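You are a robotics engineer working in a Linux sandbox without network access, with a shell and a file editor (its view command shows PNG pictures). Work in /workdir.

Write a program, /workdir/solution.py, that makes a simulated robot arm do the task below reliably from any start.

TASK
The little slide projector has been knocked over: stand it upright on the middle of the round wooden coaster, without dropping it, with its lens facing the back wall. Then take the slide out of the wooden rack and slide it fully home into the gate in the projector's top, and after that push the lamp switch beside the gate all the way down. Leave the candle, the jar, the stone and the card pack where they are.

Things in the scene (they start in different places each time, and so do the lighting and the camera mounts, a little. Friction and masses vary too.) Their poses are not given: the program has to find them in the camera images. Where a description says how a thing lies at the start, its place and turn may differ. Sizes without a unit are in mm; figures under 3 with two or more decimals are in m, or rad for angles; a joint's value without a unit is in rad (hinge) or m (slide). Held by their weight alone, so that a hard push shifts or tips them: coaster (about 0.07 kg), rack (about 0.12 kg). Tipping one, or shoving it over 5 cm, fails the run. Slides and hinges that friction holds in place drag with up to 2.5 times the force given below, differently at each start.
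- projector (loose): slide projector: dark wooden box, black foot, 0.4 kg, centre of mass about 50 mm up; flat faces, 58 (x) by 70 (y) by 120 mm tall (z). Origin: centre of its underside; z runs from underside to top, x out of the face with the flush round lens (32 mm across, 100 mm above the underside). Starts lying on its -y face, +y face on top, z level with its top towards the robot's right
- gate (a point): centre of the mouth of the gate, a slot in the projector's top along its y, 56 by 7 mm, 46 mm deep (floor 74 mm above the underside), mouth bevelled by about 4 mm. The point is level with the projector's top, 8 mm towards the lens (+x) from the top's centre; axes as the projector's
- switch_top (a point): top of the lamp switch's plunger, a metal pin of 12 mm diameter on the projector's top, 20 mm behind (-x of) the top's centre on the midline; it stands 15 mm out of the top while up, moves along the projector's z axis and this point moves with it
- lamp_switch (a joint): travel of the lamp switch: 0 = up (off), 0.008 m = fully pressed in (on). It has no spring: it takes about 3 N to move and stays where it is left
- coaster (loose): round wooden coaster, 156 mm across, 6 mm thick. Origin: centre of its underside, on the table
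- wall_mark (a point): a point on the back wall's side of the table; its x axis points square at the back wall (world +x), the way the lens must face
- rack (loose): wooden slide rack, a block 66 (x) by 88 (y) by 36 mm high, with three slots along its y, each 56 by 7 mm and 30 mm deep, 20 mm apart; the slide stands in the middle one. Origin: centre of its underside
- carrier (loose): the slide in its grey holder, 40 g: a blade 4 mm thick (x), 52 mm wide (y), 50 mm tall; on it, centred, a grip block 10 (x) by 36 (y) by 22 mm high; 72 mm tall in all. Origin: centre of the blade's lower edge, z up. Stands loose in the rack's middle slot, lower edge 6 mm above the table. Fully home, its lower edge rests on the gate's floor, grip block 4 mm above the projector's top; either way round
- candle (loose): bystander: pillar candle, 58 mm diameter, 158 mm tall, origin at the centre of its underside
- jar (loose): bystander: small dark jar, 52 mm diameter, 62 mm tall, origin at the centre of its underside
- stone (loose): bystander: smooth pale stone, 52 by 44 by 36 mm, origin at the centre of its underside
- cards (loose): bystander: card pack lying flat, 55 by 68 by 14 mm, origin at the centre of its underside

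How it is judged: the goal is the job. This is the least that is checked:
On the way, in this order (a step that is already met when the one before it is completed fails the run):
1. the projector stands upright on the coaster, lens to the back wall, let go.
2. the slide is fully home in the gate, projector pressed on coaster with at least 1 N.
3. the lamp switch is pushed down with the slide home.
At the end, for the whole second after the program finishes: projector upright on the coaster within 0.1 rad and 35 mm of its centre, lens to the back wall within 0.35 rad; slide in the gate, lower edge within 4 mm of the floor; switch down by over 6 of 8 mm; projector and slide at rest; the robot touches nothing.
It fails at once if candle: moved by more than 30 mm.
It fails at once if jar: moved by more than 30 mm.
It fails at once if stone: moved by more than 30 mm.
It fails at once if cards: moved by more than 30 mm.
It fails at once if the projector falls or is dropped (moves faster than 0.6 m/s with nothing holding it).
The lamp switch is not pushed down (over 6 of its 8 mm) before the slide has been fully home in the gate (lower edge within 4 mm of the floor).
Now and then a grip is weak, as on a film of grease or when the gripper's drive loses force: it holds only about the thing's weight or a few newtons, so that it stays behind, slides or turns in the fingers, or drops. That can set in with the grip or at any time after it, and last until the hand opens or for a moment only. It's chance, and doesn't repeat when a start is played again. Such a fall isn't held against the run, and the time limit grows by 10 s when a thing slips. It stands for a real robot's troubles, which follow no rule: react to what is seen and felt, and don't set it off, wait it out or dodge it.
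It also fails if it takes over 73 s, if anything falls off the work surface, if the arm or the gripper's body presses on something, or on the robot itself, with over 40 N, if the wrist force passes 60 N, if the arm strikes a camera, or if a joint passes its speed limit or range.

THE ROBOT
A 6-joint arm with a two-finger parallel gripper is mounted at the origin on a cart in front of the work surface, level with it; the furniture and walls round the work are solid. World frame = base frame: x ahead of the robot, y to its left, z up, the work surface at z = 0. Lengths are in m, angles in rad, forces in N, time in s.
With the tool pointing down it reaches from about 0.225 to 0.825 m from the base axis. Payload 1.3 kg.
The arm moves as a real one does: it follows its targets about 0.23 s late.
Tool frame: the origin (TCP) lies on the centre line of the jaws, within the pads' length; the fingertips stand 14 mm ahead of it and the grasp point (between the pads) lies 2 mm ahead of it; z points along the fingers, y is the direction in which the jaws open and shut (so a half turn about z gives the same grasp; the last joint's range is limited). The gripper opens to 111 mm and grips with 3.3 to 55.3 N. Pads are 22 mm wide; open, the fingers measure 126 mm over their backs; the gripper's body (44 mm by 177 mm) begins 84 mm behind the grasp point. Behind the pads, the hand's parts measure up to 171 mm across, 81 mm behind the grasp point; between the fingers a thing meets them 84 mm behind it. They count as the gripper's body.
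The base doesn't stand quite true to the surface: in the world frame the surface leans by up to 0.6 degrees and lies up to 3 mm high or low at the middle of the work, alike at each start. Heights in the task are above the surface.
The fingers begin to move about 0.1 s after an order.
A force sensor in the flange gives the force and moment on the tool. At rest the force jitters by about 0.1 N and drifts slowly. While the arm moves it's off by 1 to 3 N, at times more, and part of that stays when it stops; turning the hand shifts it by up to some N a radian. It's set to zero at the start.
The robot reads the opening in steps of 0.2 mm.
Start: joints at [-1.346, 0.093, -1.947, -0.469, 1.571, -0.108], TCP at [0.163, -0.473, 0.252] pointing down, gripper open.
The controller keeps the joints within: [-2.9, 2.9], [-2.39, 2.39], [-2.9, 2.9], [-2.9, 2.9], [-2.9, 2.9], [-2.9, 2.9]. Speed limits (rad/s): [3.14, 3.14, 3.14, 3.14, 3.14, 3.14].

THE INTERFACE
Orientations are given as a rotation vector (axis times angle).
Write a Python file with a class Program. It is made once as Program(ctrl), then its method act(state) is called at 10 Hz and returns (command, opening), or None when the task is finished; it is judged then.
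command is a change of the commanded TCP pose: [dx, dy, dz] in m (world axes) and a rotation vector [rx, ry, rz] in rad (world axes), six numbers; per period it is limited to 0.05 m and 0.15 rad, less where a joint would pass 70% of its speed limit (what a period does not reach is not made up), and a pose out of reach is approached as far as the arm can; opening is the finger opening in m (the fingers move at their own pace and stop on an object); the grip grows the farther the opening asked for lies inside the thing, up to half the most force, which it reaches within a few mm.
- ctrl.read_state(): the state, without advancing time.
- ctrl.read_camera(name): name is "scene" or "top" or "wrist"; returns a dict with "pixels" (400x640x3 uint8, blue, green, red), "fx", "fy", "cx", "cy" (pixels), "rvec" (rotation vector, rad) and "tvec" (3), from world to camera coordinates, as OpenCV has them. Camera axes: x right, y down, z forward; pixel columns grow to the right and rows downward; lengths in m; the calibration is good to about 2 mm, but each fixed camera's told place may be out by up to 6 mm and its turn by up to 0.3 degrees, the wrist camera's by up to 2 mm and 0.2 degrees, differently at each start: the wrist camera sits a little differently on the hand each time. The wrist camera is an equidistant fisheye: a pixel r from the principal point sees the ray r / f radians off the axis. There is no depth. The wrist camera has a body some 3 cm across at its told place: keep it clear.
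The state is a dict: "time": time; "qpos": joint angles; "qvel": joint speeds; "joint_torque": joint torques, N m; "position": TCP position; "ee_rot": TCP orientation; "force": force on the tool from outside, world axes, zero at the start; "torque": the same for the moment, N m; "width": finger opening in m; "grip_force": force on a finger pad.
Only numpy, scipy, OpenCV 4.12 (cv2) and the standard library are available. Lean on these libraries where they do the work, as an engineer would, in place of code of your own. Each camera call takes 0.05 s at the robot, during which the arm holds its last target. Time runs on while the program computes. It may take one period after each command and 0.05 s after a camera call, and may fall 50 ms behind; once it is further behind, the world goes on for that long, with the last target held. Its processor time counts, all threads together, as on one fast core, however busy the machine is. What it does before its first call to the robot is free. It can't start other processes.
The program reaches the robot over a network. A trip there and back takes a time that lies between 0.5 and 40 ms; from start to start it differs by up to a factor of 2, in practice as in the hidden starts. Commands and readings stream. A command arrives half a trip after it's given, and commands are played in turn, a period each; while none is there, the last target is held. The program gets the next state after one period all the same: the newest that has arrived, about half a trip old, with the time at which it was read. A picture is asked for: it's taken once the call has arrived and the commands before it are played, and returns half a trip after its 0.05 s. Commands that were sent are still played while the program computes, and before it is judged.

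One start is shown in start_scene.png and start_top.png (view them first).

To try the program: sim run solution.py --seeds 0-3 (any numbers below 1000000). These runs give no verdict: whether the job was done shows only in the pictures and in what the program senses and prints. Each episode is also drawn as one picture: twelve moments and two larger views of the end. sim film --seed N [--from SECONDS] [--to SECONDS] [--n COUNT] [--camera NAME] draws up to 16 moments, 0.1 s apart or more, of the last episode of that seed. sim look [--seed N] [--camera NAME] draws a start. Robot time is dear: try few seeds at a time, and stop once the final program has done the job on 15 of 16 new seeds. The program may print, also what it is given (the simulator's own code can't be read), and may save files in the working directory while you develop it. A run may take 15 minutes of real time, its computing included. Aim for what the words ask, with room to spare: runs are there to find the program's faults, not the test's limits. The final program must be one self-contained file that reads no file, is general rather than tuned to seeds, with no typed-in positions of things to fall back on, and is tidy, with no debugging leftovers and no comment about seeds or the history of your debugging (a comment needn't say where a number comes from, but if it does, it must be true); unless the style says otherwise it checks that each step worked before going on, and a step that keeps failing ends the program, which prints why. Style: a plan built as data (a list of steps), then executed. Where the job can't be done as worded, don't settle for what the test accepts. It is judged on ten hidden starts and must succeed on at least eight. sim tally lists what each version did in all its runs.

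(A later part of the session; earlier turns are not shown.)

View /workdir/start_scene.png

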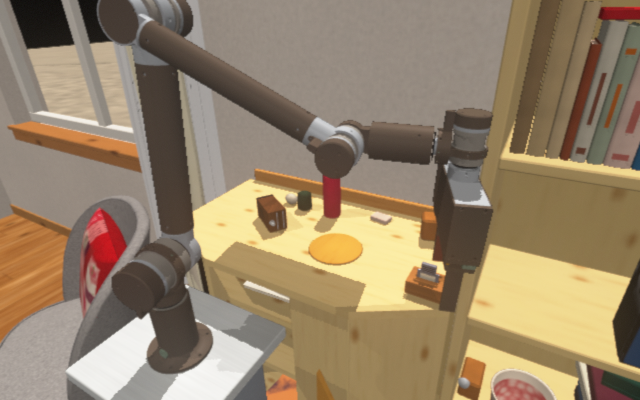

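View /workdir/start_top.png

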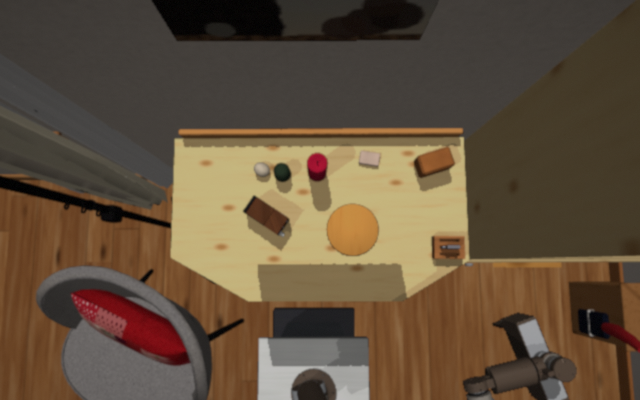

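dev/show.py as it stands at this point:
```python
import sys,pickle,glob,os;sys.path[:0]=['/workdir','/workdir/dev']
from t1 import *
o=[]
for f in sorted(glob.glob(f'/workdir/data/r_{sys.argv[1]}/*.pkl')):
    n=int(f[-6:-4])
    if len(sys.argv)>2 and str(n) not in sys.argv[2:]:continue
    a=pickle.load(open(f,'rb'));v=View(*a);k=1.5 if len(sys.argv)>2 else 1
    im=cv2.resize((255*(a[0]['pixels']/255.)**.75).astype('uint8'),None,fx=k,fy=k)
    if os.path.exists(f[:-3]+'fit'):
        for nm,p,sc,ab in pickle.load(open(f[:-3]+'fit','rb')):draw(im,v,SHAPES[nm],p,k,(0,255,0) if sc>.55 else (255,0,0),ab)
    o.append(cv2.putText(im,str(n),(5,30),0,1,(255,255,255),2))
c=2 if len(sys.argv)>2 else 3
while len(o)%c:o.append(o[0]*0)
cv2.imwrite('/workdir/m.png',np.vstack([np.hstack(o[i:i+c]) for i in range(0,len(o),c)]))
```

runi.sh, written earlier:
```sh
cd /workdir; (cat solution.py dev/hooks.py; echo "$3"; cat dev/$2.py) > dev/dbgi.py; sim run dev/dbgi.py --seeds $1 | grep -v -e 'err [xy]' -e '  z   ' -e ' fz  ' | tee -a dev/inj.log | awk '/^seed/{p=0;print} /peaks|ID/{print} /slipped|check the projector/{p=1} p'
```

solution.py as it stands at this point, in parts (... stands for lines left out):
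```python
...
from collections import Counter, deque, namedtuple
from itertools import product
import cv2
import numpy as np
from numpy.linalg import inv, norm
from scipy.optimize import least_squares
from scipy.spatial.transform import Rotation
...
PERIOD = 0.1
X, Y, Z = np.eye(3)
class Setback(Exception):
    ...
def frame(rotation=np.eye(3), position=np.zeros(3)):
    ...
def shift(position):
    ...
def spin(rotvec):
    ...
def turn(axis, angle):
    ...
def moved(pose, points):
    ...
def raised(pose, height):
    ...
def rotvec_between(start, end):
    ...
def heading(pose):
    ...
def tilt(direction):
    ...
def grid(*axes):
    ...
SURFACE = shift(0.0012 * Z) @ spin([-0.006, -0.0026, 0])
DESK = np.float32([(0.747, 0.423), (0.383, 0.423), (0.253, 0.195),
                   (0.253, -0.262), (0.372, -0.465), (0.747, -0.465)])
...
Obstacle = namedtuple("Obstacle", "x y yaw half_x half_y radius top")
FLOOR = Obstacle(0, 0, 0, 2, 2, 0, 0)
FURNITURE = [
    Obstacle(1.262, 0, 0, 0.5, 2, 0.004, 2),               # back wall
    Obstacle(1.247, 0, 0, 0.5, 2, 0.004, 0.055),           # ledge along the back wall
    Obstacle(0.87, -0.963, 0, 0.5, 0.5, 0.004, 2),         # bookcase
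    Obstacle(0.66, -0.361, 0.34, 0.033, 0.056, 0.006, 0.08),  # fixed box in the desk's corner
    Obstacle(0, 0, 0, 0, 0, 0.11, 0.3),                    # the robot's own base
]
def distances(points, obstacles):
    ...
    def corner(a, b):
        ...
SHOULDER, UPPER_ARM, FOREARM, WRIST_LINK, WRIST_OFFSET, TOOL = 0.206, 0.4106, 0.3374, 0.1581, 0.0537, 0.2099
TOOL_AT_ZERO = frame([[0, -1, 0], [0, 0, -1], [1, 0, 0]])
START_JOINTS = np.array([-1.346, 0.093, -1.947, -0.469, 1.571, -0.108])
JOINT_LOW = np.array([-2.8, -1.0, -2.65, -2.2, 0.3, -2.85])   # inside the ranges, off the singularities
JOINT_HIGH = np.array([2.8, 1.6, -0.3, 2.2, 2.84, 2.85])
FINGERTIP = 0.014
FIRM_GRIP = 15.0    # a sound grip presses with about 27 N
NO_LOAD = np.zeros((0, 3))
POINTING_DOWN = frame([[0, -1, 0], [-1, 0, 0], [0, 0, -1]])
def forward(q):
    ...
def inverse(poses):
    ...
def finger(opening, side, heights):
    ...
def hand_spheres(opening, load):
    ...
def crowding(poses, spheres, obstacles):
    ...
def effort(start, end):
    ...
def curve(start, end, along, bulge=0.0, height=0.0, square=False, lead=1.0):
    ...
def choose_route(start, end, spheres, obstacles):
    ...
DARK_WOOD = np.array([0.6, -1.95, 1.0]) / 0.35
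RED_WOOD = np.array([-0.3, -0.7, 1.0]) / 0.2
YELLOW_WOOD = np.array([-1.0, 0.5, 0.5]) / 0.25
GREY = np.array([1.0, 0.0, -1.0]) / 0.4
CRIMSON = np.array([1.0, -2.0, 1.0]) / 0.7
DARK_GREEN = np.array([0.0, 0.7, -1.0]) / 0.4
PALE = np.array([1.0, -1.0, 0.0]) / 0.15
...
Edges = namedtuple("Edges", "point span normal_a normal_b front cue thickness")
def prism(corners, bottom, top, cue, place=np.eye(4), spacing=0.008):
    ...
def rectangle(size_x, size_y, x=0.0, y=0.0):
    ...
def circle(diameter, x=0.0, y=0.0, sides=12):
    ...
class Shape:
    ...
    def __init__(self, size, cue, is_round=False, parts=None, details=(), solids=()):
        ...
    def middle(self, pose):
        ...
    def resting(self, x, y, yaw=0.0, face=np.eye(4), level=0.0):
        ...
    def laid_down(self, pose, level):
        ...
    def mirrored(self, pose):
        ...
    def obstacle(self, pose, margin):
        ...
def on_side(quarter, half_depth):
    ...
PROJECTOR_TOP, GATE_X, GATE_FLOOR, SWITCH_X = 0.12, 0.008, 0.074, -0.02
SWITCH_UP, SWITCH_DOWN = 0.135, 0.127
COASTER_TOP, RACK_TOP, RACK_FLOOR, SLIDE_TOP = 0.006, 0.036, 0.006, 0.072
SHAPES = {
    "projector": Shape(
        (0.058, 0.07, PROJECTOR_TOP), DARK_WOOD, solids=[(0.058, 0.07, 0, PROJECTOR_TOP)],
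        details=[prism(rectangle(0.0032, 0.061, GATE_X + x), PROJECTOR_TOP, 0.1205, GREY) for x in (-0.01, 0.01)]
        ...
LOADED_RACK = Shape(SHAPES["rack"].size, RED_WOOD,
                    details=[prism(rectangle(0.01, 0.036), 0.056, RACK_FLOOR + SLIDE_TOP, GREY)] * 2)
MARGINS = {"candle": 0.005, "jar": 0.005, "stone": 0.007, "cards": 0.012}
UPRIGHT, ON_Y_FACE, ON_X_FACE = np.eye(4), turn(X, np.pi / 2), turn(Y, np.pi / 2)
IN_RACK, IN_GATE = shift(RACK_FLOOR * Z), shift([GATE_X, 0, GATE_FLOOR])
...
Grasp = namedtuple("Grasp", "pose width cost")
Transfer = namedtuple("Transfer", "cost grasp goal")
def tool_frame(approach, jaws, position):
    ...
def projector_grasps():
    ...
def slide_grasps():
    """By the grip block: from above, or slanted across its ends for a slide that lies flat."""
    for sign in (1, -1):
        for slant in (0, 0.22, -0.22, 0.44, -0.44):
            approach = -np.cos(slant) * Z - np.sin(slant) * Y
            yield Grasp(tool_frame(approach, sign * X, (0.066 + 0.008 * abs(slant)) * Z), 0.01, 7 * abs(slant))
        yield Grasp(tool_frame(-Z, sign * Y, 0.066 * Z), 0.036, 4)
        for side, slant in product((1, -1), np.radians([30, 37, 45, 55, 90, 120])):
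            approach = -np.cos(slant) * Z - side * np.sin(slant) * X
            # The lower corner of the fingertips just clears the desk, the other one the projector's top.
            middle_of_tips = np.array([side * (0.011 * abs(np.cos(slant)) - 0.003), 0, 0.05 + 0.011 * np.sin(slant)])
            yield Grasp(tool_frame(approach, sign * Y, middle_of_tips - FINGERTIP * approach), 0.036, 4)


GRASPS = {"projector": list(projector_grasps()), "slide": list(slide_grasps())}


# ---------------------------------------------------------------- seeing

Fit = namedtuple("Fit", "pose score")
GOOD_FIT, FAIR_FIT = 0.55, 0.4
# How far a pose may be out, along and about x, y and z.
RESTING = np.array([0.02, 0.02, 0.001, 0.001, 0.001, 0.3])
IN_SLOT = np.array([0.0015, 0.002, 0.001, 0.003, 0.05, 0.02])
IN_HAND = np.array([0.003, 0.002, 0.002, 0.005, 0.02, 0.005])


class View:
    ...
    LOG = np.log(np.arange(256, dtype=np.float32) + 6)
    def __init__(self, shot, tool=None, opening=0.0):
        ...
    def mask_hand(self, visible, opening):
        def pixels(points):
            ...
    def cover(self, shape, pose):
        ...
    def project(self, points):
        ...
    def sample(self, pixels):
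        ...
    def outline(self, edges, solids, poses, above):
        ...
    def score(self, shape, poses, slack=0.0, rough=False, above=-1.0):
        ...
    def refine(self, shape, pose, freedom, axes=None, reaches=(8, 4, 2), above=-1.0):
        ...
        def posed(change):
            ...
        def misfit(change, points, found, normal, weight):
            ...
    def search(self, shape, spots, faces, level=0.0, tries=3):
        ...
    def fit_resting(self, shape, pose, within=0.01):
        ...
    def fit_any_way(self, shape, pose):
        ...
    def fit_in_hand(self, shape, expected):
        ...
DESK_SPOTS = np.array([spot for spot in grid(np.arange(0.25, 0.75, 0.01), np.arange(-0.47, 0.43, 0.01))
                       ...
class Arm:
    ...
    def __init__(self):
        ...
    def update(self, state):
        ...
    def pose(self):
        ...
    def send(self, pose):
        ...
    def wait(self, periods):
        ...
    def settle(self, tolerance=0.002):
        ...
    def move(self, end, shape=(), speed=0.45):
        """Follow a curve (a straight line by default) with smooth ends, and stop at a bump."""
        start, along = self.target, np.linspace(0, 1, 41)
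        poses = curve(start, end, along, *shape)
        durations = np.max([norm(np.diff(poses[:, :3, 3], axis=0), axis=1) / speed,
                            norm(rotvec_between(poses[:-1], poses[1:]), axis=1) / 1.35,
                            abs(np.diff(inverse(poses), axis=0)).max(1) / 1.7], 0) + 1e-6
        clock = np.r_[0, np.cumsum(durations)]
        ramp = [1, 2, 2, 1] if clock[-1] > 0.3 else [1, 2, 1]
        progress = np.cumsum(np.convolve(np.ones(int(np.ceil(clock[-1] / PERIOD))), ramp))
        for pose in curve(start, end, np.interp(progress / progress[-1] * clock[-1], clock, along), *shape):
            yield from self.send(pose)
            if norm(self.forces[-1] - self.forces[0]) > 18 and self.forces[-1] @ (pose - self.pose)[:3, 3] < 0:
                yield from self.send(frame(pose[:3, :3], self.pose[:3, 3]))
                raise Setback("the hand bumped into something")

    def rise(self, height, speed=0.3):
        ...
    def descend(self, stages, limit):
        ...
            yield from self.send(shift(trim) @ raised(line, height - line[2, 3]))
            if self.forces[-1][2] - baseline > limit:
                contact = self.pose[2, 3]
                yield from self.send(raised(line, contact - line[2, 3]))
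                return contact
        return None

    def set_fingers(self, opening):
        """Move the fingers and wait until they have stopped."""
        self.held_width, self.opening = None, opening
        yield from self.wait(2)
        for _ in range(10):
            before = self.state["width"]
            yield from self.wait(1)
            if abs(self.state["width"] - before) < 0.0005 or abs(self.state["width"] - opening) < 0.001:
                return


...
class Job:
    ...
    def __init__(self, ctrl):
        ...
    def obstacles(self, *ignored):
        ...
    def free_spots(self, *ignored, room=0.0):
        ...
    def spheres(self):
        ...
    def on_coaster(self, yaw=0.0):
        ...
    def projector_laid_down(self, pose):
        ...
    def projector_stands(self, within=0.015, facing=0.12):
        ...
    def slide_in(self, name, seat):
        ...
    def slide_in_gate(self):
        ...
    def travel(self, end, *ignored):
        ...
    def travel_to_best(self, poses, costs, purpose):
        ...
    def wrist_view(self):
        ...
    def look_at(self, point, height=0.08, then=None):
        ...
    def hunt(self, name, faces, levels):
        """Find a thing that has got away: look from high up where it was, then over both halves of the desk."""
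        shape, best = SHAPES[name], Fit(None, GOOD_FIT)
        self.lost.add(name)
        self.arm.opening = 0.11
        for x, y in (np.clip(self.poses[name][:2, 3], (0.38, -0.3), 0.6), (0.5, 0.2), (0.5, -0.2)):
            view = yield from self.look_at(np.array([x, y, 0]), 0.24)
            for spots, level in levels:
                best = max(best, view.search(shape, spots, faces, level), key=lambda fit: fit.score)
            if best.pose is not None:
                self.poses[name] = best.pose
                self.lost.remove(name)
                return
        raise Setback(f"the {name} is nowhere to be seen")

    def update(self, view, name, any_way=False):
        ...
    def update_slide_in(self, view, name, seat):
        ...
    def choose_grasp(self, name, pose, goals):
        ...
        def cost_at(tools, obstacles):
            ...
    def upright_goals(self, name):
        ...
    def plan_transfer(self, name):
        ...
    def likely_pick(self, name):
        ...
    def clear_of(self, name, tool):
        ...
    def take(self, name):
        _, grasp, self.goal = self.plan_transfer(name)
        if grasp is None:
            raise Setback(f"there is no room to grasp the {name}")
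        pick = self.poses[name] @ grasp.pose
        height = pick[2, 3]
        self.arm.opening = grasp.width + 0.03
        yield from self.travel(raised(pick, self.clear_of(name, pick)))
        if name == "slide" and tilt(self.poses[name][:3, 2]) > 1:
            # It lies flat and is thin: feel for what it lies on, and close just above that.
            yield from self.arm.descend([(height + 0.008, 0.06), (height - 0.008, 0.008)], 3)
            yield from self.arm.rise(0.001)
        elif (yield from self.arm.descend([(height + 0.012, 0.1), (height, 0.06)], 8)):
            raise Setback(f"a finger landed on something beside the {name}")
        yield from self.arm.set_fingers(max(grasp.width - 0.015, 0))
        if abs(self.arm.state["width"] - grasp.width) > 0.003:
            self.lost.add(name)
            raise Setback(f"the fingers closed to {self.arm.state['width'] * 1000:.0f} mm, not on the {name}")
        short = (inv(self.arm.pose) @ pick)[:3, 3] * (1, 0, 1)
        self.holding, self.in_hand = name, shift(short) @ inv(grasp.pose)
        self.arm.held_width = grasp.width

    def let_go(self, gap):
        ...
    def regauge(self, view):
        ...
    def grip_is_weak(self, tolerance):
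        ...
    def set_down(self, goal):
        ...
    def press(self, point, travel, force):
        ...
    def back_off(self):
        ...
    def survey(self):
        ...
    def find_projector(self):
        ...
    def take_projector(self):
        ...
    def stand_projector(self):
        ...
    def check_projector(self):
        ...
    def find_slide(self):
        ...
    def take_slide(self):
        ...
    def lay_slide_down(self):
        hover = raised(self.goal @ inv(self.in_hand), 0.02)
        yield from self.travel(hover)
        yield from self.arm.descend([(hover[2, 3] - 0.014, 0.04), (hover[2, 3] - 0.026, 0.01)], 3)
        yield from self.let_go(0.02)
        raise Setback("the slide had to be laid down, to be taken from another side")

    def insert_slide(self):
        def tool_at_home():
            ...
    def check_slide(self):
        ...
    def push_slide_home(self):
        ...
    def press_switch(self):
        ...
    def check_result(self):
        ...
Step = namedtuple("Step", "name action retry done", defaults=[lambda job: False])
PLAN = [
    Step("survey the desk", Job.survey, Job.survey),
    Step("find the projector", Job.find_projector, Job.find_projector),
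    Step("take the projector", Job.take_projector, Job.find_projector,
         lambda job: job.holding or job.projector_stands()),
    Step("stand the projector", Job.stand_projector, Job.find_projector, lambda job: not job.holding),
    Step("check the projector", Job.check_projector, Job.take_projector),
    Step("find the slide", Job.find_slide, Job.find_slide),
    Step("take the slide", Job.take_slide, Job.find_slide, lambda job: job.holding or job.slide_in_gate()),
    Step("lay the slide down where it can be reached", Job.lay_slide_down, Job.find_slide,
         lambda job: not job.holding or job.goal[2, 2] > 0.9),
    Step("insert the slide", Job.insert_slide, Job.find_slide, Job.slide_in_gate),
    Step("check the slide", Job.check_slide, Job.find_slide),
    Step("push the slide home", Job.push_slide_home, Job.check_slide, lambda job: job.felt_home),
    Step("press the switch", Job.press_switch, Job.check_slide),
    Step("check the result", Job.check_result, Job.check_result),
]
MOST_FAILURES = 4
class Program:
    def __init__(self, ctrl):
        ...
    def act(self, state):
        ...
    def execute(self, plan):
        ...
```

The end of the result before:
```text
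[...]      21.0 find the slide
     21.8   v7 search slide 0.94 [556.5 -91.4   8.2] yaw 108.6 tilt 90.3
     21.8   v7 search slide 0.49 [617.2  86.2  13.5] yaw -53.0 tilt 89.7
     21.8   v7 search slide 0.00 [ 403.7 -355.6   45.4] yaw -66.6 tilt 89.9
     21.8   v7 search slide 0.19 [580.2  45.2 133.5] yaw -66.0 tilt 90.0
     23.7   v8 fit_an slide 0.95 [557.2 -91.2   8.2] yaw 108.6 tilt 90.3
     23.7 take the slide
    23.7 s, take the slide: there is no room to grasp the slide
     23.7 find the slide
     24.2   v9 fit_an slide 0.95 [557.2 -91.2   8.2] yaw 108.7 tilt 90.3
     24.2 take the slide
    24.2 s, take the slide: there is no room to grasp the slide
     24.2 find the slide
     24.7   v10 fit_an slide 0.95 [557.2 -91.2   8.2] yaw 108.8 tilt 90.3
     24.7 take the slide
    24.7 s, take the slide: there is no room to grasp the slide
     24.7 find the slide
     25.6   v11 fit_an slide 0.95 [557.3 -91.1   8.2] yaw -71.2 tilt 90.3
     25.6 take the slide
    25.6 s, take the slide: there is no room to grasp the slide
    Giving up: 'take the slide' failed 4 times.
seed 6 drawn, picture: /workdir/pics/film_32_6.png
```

```bash
cd /workdir; sim film --seed 7 --from 49.4 --to 51.6 --n 6 --camera scene; sim film --seed 7 --from 49.4 --to 51.6 --n 6 --camera top;  python3 dev/show.py b6eec 12 13 14 15 16 17; python3 -c "
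import cv2,numpy as np,glob,os
f=sorted(glob.glob('pics/part_*'),key=os.path.getmtime)[-2:];cv2.imwrite('m2.png',np.vstack([cv2.resize(cv2.imread(x),None,fx=1.5,fy=1.5) for x in f]))"
```

View /workdir/m2.png

View /workdir/m.png

```text
picture: /workdir/pics/part_2_7.png
picture: /workdir/pics/part_3_7.png
```

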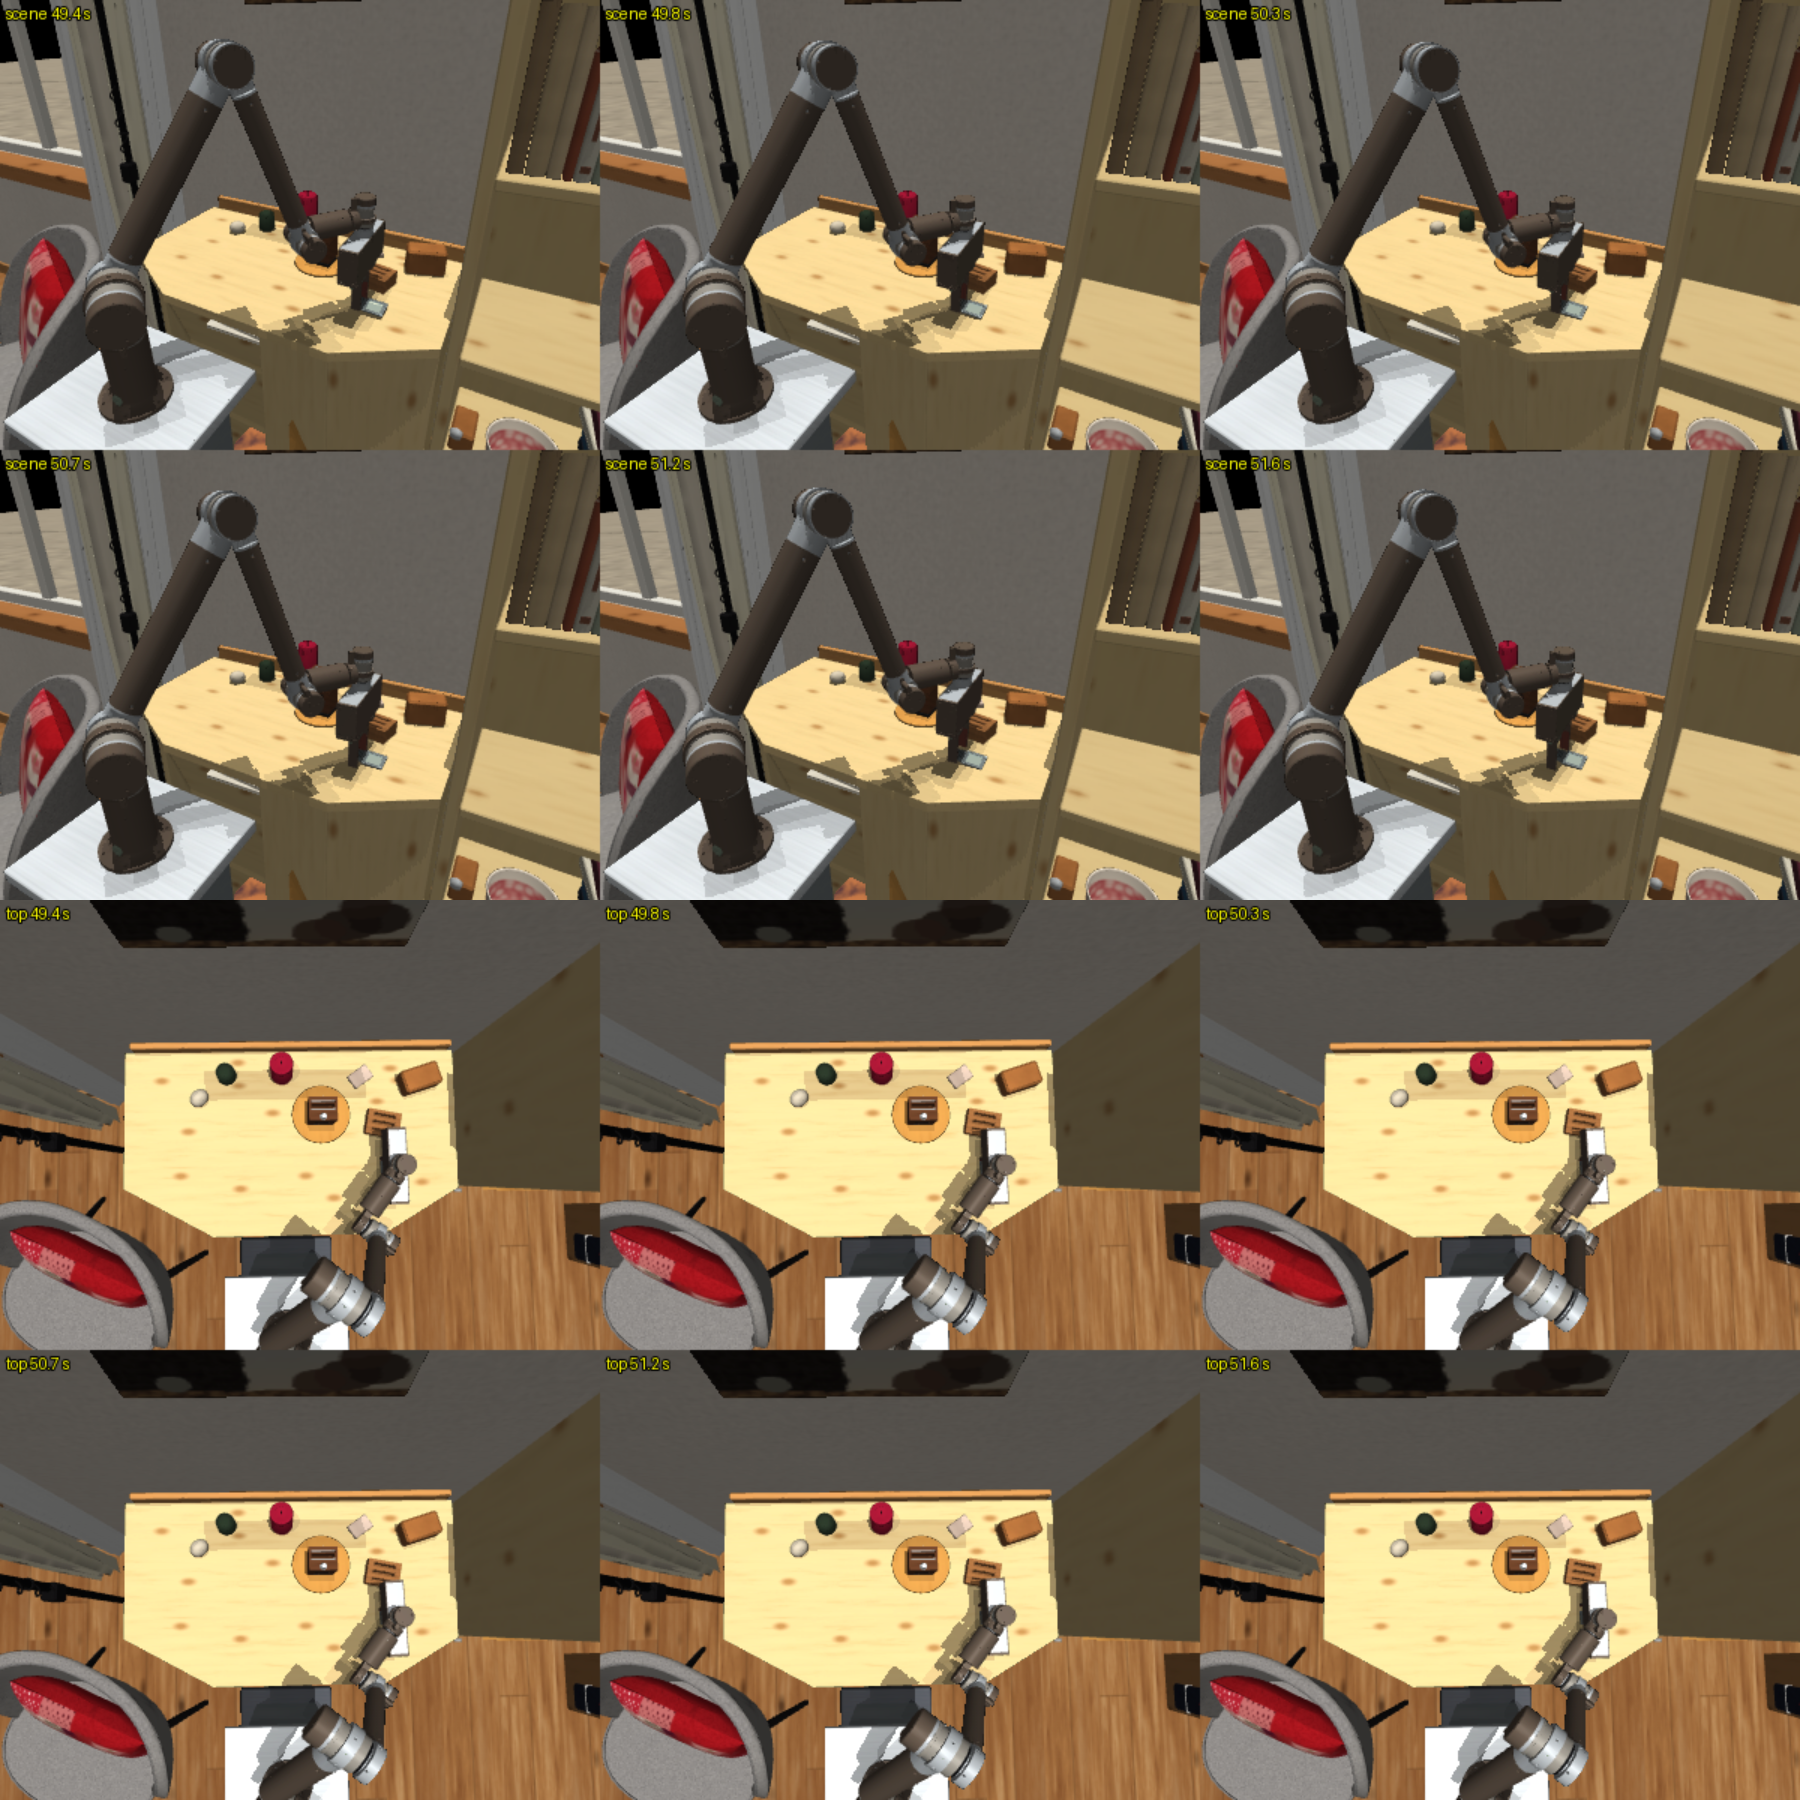

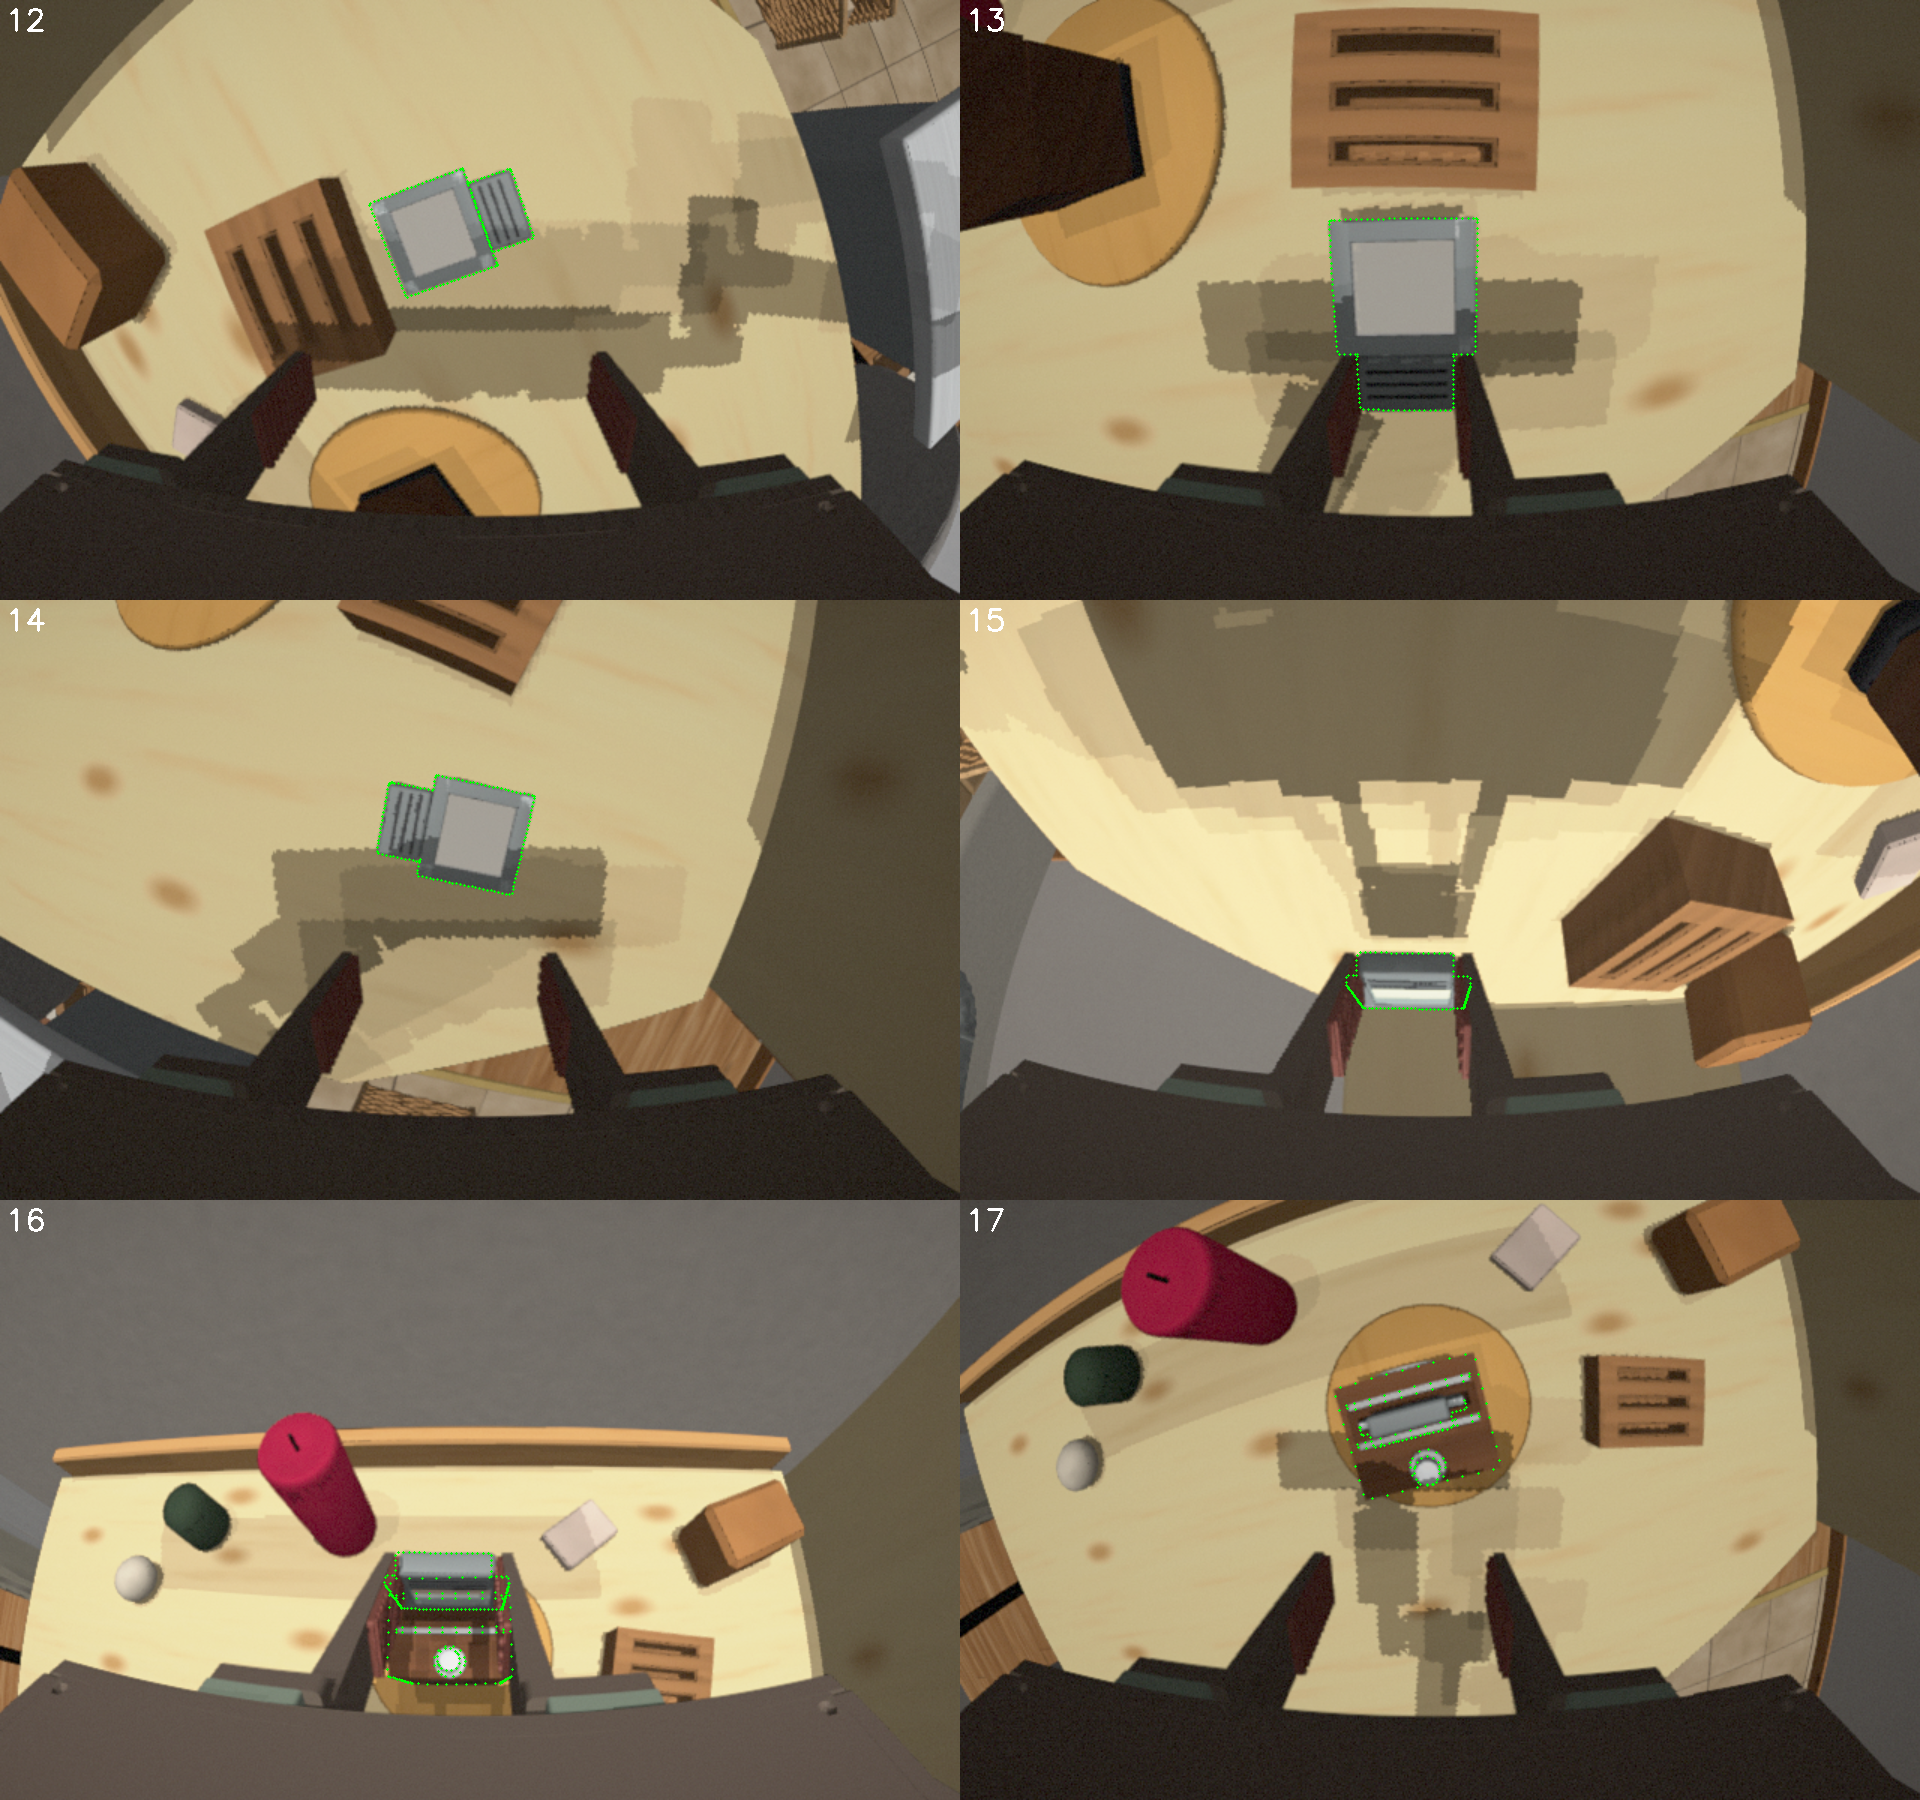

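```bash
cd /workdir; python3 - <<'E'
s=open('solution.py').read()
def rep(a,b):
    global s
    assert s.count(a)==1,(s.count(a),a); s=s.replace(a,b)
rep('''            # The lower corner of the fingertips just clears the desk, the other one the projector's top.
            middle_of_tips = np.array([side * (0.011 * abs(np.cos(slant)) - 0.003), 0, 0.05 + 0.011 * np.sin(slant)])
''','''            # One corner of the fingertips just clears the desk; the other, the projector's top or the blade.
            height = 0.05 + 0.011 * np.sin(slant) if slant < 1.5 else 0.065
            middle_of_tips = np.array([side * (0.011 * abs(np.cos(slant)) - 0.003), 0, height])
''')
rep('''            yield from self.arm.descend([(height + 0.008, 0.06), (height - 0.008, 0.008)], 3)
            yield from self.arm.rise(0.001)
''','''            yield from self.arm.graze(height)
''')
rep('''        yield from self.arm.descend([(hover[2, 3] - 0.014, 0.04), (hover[2, 3] - 0.026, 0.01)], 3)
''','''        yield from self.arm.graze(hover[2, 3] - 0.02)
''')
rep('''    def set_fingers(''','''    def graze(self, height):
        """Feel for a surface that the fingertips should meet near a tool height, and stop just clear of it."""
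        yield from self.descend([(height + 0.008, 0.05), (height - 0.008, 0.007)], 3)
        yield from self.rise(0.0015)
        yield from self.wait(3)

    def set_fingers(''')
rep('''            if norm(self.forces[-1] - self.forces[0]) > 18 and self.forces[-1] @ (pose - self.pose)[:3, 3] < 0:''','''            jolt = self.forces[-1] - self.forces[0]
            if norm(jolt) > 18 and jolt @ (pose - self.pose)[:3, 3] < 0:''')
rep("shape, best = SHAPES[name], Fit(None, GOOD_FIT)","shape, best = SHAPES[name], Fit(None, SURE_FIT)")
rep("GOOD_FIT, FAIR_FIT = 0.55, 0.4","SURE_FIT, GOOD_FIT, FAIR_FIT = 0.6, 0.55, 0.4")
open('solution.py','w').write(s)
E
cat > dev/inj_weak.py <<'E'

_act=Program.act;_I={'t':None,'over':False}
_ins=Job.travel
def _trav(j,*a):
    if j.holding=='projector' and _I['t'] is None:_I['t']=j.arm.state['time']+DELAY;print('slipped? injecting')
    yield from _ins(j,*a)
Job.travel=_trav
def _act2(s,st):
    r=_act(s,st)
    if r and _I['t'] and st['time']>_I['t'] and not _I['over']:
        if not s.job.arm.held_width:_I['over']=True
        else:return r[0],.0578
    return r
Program.act=_act2
E
cat > dev/inj_lie.py <<'E'

_sd=Job.set_down;_I={'n':0}
def _sd2(j,goal):
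    _I['n']+=1
    if _I['n']>1:return (yield from _sd(j,goal))
    c=j.poses['coaster'][:2,3]
    g=SHAPES['projector'].resting(c[0]-.05,c[1]+DY,YAW,FACE,.006)
    j.regauge=lambda v:0
    yield from _sd(j,g);del j.regauge
    j.poses['projector']=shift([.03,-.04,0])@j.poses['projector'];j.lost.add('projector');raise Setback('slipped (injected)')
Job.set_down=_sd2
E
bash dev/runi.sh 7 inj_weak DELAY=0.2; bash dev/runi.sh 8 inj_lie "DY=.07;YAW=.8;FACE=ON_Y_FACE"; bash dev/runi.sh 8 inj_slide DELAY=0.3
```

```text
seed 7: ran (32.24 s, 0.41 s of it while the program computed)
  peaks (forces smoothed over 0.04 s; joint_speed as a share of its limit): {'wrist_N': 12.68, 'joint_speed': 0.47}
    ID aa628
    slipped? injecting
      8.4   GRIP FORCE 7.4704853317234665 0.058011
     10.1   v3 hand projector 0.71 [ -0.6 -38.6   9.4] [-26.1  -0.   -0. ]
     11.4   v4 hand projector 0.77 [ 0.3 -1.1 -0.7] [-0.5 -0.1  0. ]
     12.8   contact 92.9 stages [98.6 81.6] [-0.8 -0.3  4.4]
     14.0 check the projector
     14.6   v5 fit_an projector 0.87 [575.1 -98.3   9.3] yaw 0.2 tilt 0.4
     14.6   v5 fit_re coaster 0.94 [573.3 -99.4   3.3] yaw -5.9 tilt 0.4
     14.6 find the slide
     15.9   v6 fit_re rack 0.97 [ 547.7 -263.4    4.2] yaw 168.5 tilt 0.4
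     15.9   v6 refine slide 0.98 [ 547.7 -263.4   10.1] yaw 168.4 tilt 0.4
     15.9 take the slide
     19.0   v7 hand slide 0.98 [-0.9 -0.2 -0.2] [ 0.2  0.1 -0. ]
     19.3 insert the slide
     21.1   v8 hand slide 0.88 [ 0.4 -0.  -1. ] [-0.4  0.   0. ]
     21.1   v8 fit_re projector 0.78 [575.5 -97.6   9.3] yaw 0.5 tilt 0.4
     25.0   contact 149.6 stages [188.9 156.9 143.9] [-2.1  1.   6.2]
     25.7 check the slide
     26.6   v9 fit_re projector 0.87 [576.3 -98.8   9.3] yaw 0.2 tilt 0.4
     26.6   v9 refine slide 0.96 [584.7 -98.1  83.2] yaw 0.5 tilt 2.7
     26.6 press the switch
     29.8   contact 149.9 stages [162.2 138.2] [-4.1  0.2  6.5]
     30.2 check the result
     30.9   v10 fit_re projector 0.81 [577.7 -99.1   9.3] yaw 0.1 tilt 0.4
     30.9   v10 refine slide 0.86 [584.9 -98.5  83.3] yaw 0.0 tilt 3.3
    Done after 30.9 s.
seed 7 drawn, picture: /workdir/pics/film_33_7.png
seed 8: ran (51.93 s, 0.88 s of it while the program computed)
  peaks (forces smoothed over 0.04 s; joint_speed as a share of its limit): {'wrist_N': 15.89, 'joint_speed': 0.39}
    ID a0c68
    11.5 s, stand the projector: slipped (injected)
     12.4 find the projector
     13.9   v4 search projector 0.88 [348.4 136.1  36.2] yaw 45.3 tilt 89.6
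     15.2   v5 fit_an projector 0.76 [348.7 138.1  36.3] yaw 45.2 tilt 89.6
     15.2 take the projector
     19.5   v6 hand projector 0.76 [  1.4 -16.8   3.4] [-13.1   0.   -0.2]
     20.5   v7 hand projector 0.77 [0.1 0.1 0.2] [-0.5  0.  -0.1]
     21.4   contact 45.6 stages [44. 27.] [0.2 0.9 5.5]
    22.5 s, take the projector: the grip gave, so the projector was put down
     22.5 find the projector
     24.0   v8 fit_an projector 0.83 [346.9 139.8  36.3] yaw 46.8 tilt 89.6
     24.0 take the projector
     28.4   v9 hand projector 0.86 [1.1 4.8 1.8] [-1.8  0.  -0.1]
     28.4 stand the projector
     30.6   v10 hand projector 0.87 [-0.2  0.7  0.2] [-1.5  0.  -0.1]
     31.9   contact 72.1 stages [74.7 57.7] [-2.3 -0.1  7. ]
     33.2 check the projector
     34.4   v11 fit_an projector 0.88 [443.2  15.    8.2] yaw -0.2 tilt 0.4
     34.4   v11 fit_re coaster 0.97 [449.5  17.9   2.3] yaw -6.9 tilt 0.4
     34.4 find the slide
     35.9   v12 fit_re rack 0.98 [ 474.4 -265.     4. ] yaw 170.9 tilt 0.4
     35.9   v12 refine slide 0.98 [ 474.7 -265.     9.9] yaw 171.0 tilt 0.6
     35.9 take the slide
     39.0   v13 hand slide 0.88 [-1.  -0.7 -0.6] [ 0.3  0.1 -0.1]
     39.3 insert the slide
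     41.1   v14 hand slide 0.72 [-0.4 -0.1 -1.2] [-0.2  0.  -0.1]
     41.1   v14 fit_re projector 0.76 [444.1  16.    8.2] yaw 0.4 tilt 0.4
     44.9   contact 148.6 stages [188.5 156.5 143.5] [-2.6  0.1  8. ]
     45.6 check the slide
     46.2   v15 fit_re projector 0.86 [444.6  14.9   8.2] yaw -0.1 tilt 0.4
     46.2   v15 refine slide 0.88 [453.1  15.3  82.2] yaw 0.0 tilt 2.8
     46.2 press the switch
     49.5   contact 148.9 stages [161.2 137.2] [-4.4  0.4  8.8]
     49.9 check the result
     50.6   v16 fit_re projector 0.81 [447.9  14.5   8.2] yaw 0.1 tilt 0.4
     50.6   v16 refine slide 0.85 [455.3  14.9  82.2] yaw 0.1 tilt 2.8
    Done after 50.6 s.
seed 8 drawn, picture: /workdir/pics/film_34_8.png
seed 8: ran (44.11 s, 3.52 s of it while the program computed)
  peaks (forces smoothed over 0.04 s; joint_speed as a share of its limit): {'wrist_N': 5.48, 'joint_speed': 0.54}
    ID 465ef
     12.4 check the projector
     13.7   v4 fit_an projector 0.88 [446.2  21.3   8.2] yaw -0.3 tilt 0.4
     13.7   v4 fit_re coaster 0.91 [449.3  17.9   2.3] yaw 4.0 tilt 0.4
     13.7 find the slide
     15.2   v5 fit_re rack 0.98 [ 474.4 -265.     4. ] yaw 170.9 tilt 0.4
     15.2   v5 refine slide 0.98 [ 474.7 -265.1    9.9] yaw 171.0 tilt 0.6
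     15.2 take the slide
     18.3   v6 hand slide 0.89 [-1.  -0.9 -0.6] [ 0.1  0.1 -0.1]
     18.6 insert the slide
     19.1   GRIP FORCE 0.0 0.016653
    19.6 s, insert the slide: it slipped out of the fingers
     19.6 find the slide
     20.4   v7 search slide 0.41 [715.2 -78.7   8.5] yaw 106.3 tilt 90.3
     20.4   v7 search slide 0.39 [452.1 -12.8  13.5] yaw -53.0 tilt 90.3
     20.4   v7 search slide 0.33 [ 493.5 -233.7   44.9] yaw -49.0 tilt 89.7
     20.4   v7 search slide 0.35 [432.1  86.5 132.9] yaw 130.1 tilt 89.8
     22.3   v8 search slide 0.37 [ 453.7 -347.5    9.5] yaw -77.4 tilt 89.6
     22.3   v8 search slide 0.28 [430.4 -52.6  13.7] yaw 110.3 tilt 90.3
     22.3   v8 search slide 0.46 [ 497.1 -346.9   45.5] yaw 109.3 tilt 90.4
     22.3   v8 search slide 0.14 [413.7   6.8 133.2] yaw 121.0 tilt 89.8
     24.5   v9 search slide 0.23 [ 537.3 -230.4    9. ] yaw -59.9 tilt 89.7
     24.5   v9 search slide 0.50 [476.9  14.3  13.4] yaw 113.0 tilt 90.1
     24.5   v9 search slide 0.25 [ 471.8 -270.6   45. ] yaw 116.6 tilt 89.9
     24.5   v9 search slide 0.14 [474.5  25.  133.2] yaw -83.9 tilt 89.7
    24.5 s, find the slide: the slide is nowhere to be seen
     24.5 find the slide
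     26.2   v10 search slide 0.40 [716.5 -62.7   8.4] yaw 106.4 tilt 90.3
     26.2   v10 search slide 0.56 [418.8 113.7  12.7] yaw -75.7 tilt 89.9
     26.2   v10 search slide 0.33 [ 497.8 -253.5   45. ] yaw 101.2 tilt 90.0
     26.2   v10 search slide 0.53 [422.6  12.5 133.3] yaw -66.3 tilt 90.3
     28.4   v11 search slide 0.43 [741.5 100.9   7.6] yaw -54.1 tilt 90.2
     28.4   v11 search slide 0.71 [446.5  56.6  13.1] yaw -82.2 tilt 89.6
     28.4   v11 search slide 0.00 [ 477.8 -226.5   44.8] yaw -66.6 tilt 89.9
     28.4   v11 search slide 0.52 [449.4  93.7 132.8] yaw 83.4 tilt 89.6
     32.0   v12 fit_an slide 0.30 [441.7  -8.5  13.5] yaw -74.5 tilt 90.4
    32.0 s, find the slide: the slide is not where it was seen
     33.1 find the slide
     33.6   v13 fit_re projector 0.89 [446.2  19.3   8.2] yaw -0.1 tilt 0.4
     33.6   v13 refine slide 0.53 [453.9  19.6  82.3] yaw -0.1 tilt 2.9
     33.6 check the slide
     34.3   v14 fit_re projector 0.89 [446.1  19.2   8.2] yaw 0.1 tilt 0.4
     34.3   v14 refine slide 0.59 [453.8  19.5  82.3] yaw 0.1 tilt 3.3
     34.3 push the slide home
    38.0 s, push the slide home: the slide does not go down to the gate's floor
     38.0 check the slide
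     38.8   v15 fit_re projector 0.89 [446.5  18.8   8.2] yaw 0.0 tilt 0.4
     38.8   v15 refine slide -0.32 [454.2  19.7  82.2] yaw 0.0 tilt 0.5
    38.8 s, check the slide: the slide is not in the gate
     38.8 find the slide
     39.4   v16 fit_re projector 0.89 [446.7  19.1   8.2] yaw 0.2 tilt 0.4
     39.4   v16 refine slide 0.50 [454.4  19.6  82.3] yaw 0.4 tilt 3.9
     39.4 check the slide
     40.1   v17 fit_re projector 0.89 [446.6  19.    8.2] yaw 0.1 tilt 0.4
     40.1   v17 refine slide -0.31 [454.8  19.5  82.3] yaw 0.1 tilt 2.0
    40.1 s, check the slide: the slide is not in the gate
     40.1 find the slide
     40.7   v18 fit_re projector 0.89 [446.7  19.1   8.2] yaw 0.2 tilt 0.4
     40.7   v18 refine slide 0.49 [454.4  19.6  82.3] yaw 0.3 tilt 3.9
     40.7 check the slide
     41.4   v19 fit_re projector 0.89 [446.7  19.    8.2] yaw 0.1 tilt 0.4
     41.4   v19 refine slide -0.08 [454.5  19.7  82.3] yaw 0.1 tilt 0.3
    41.4 s, check the slide: the slide is not in the gate
     41.4 find the slide
     42.1   v20 fit_re projector 0.89 [446.7  19.    8.2] yaw 0.2 tilt 0.4
     42.1   v20 refine slide 0.47 [454.4  19.2  82.3] yaw 0.4 tilt 3.9
     42.1 check the slide
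     42.7   v21 fit_re projector 0.89 [446.7  19.1   8.2] yaw 0.1 tilt 0.4
     42.7   v21 refine slide -0.28 [454.8  19.2  82.3] yaw 0.2 tilt 1.9
    42.7 s, check the slide: the slide is not in the gate
    Giving up: 'check the slide' failed 4 times.
seed 8 drawn, picture: /workdir/pics/film_35_8.png
```

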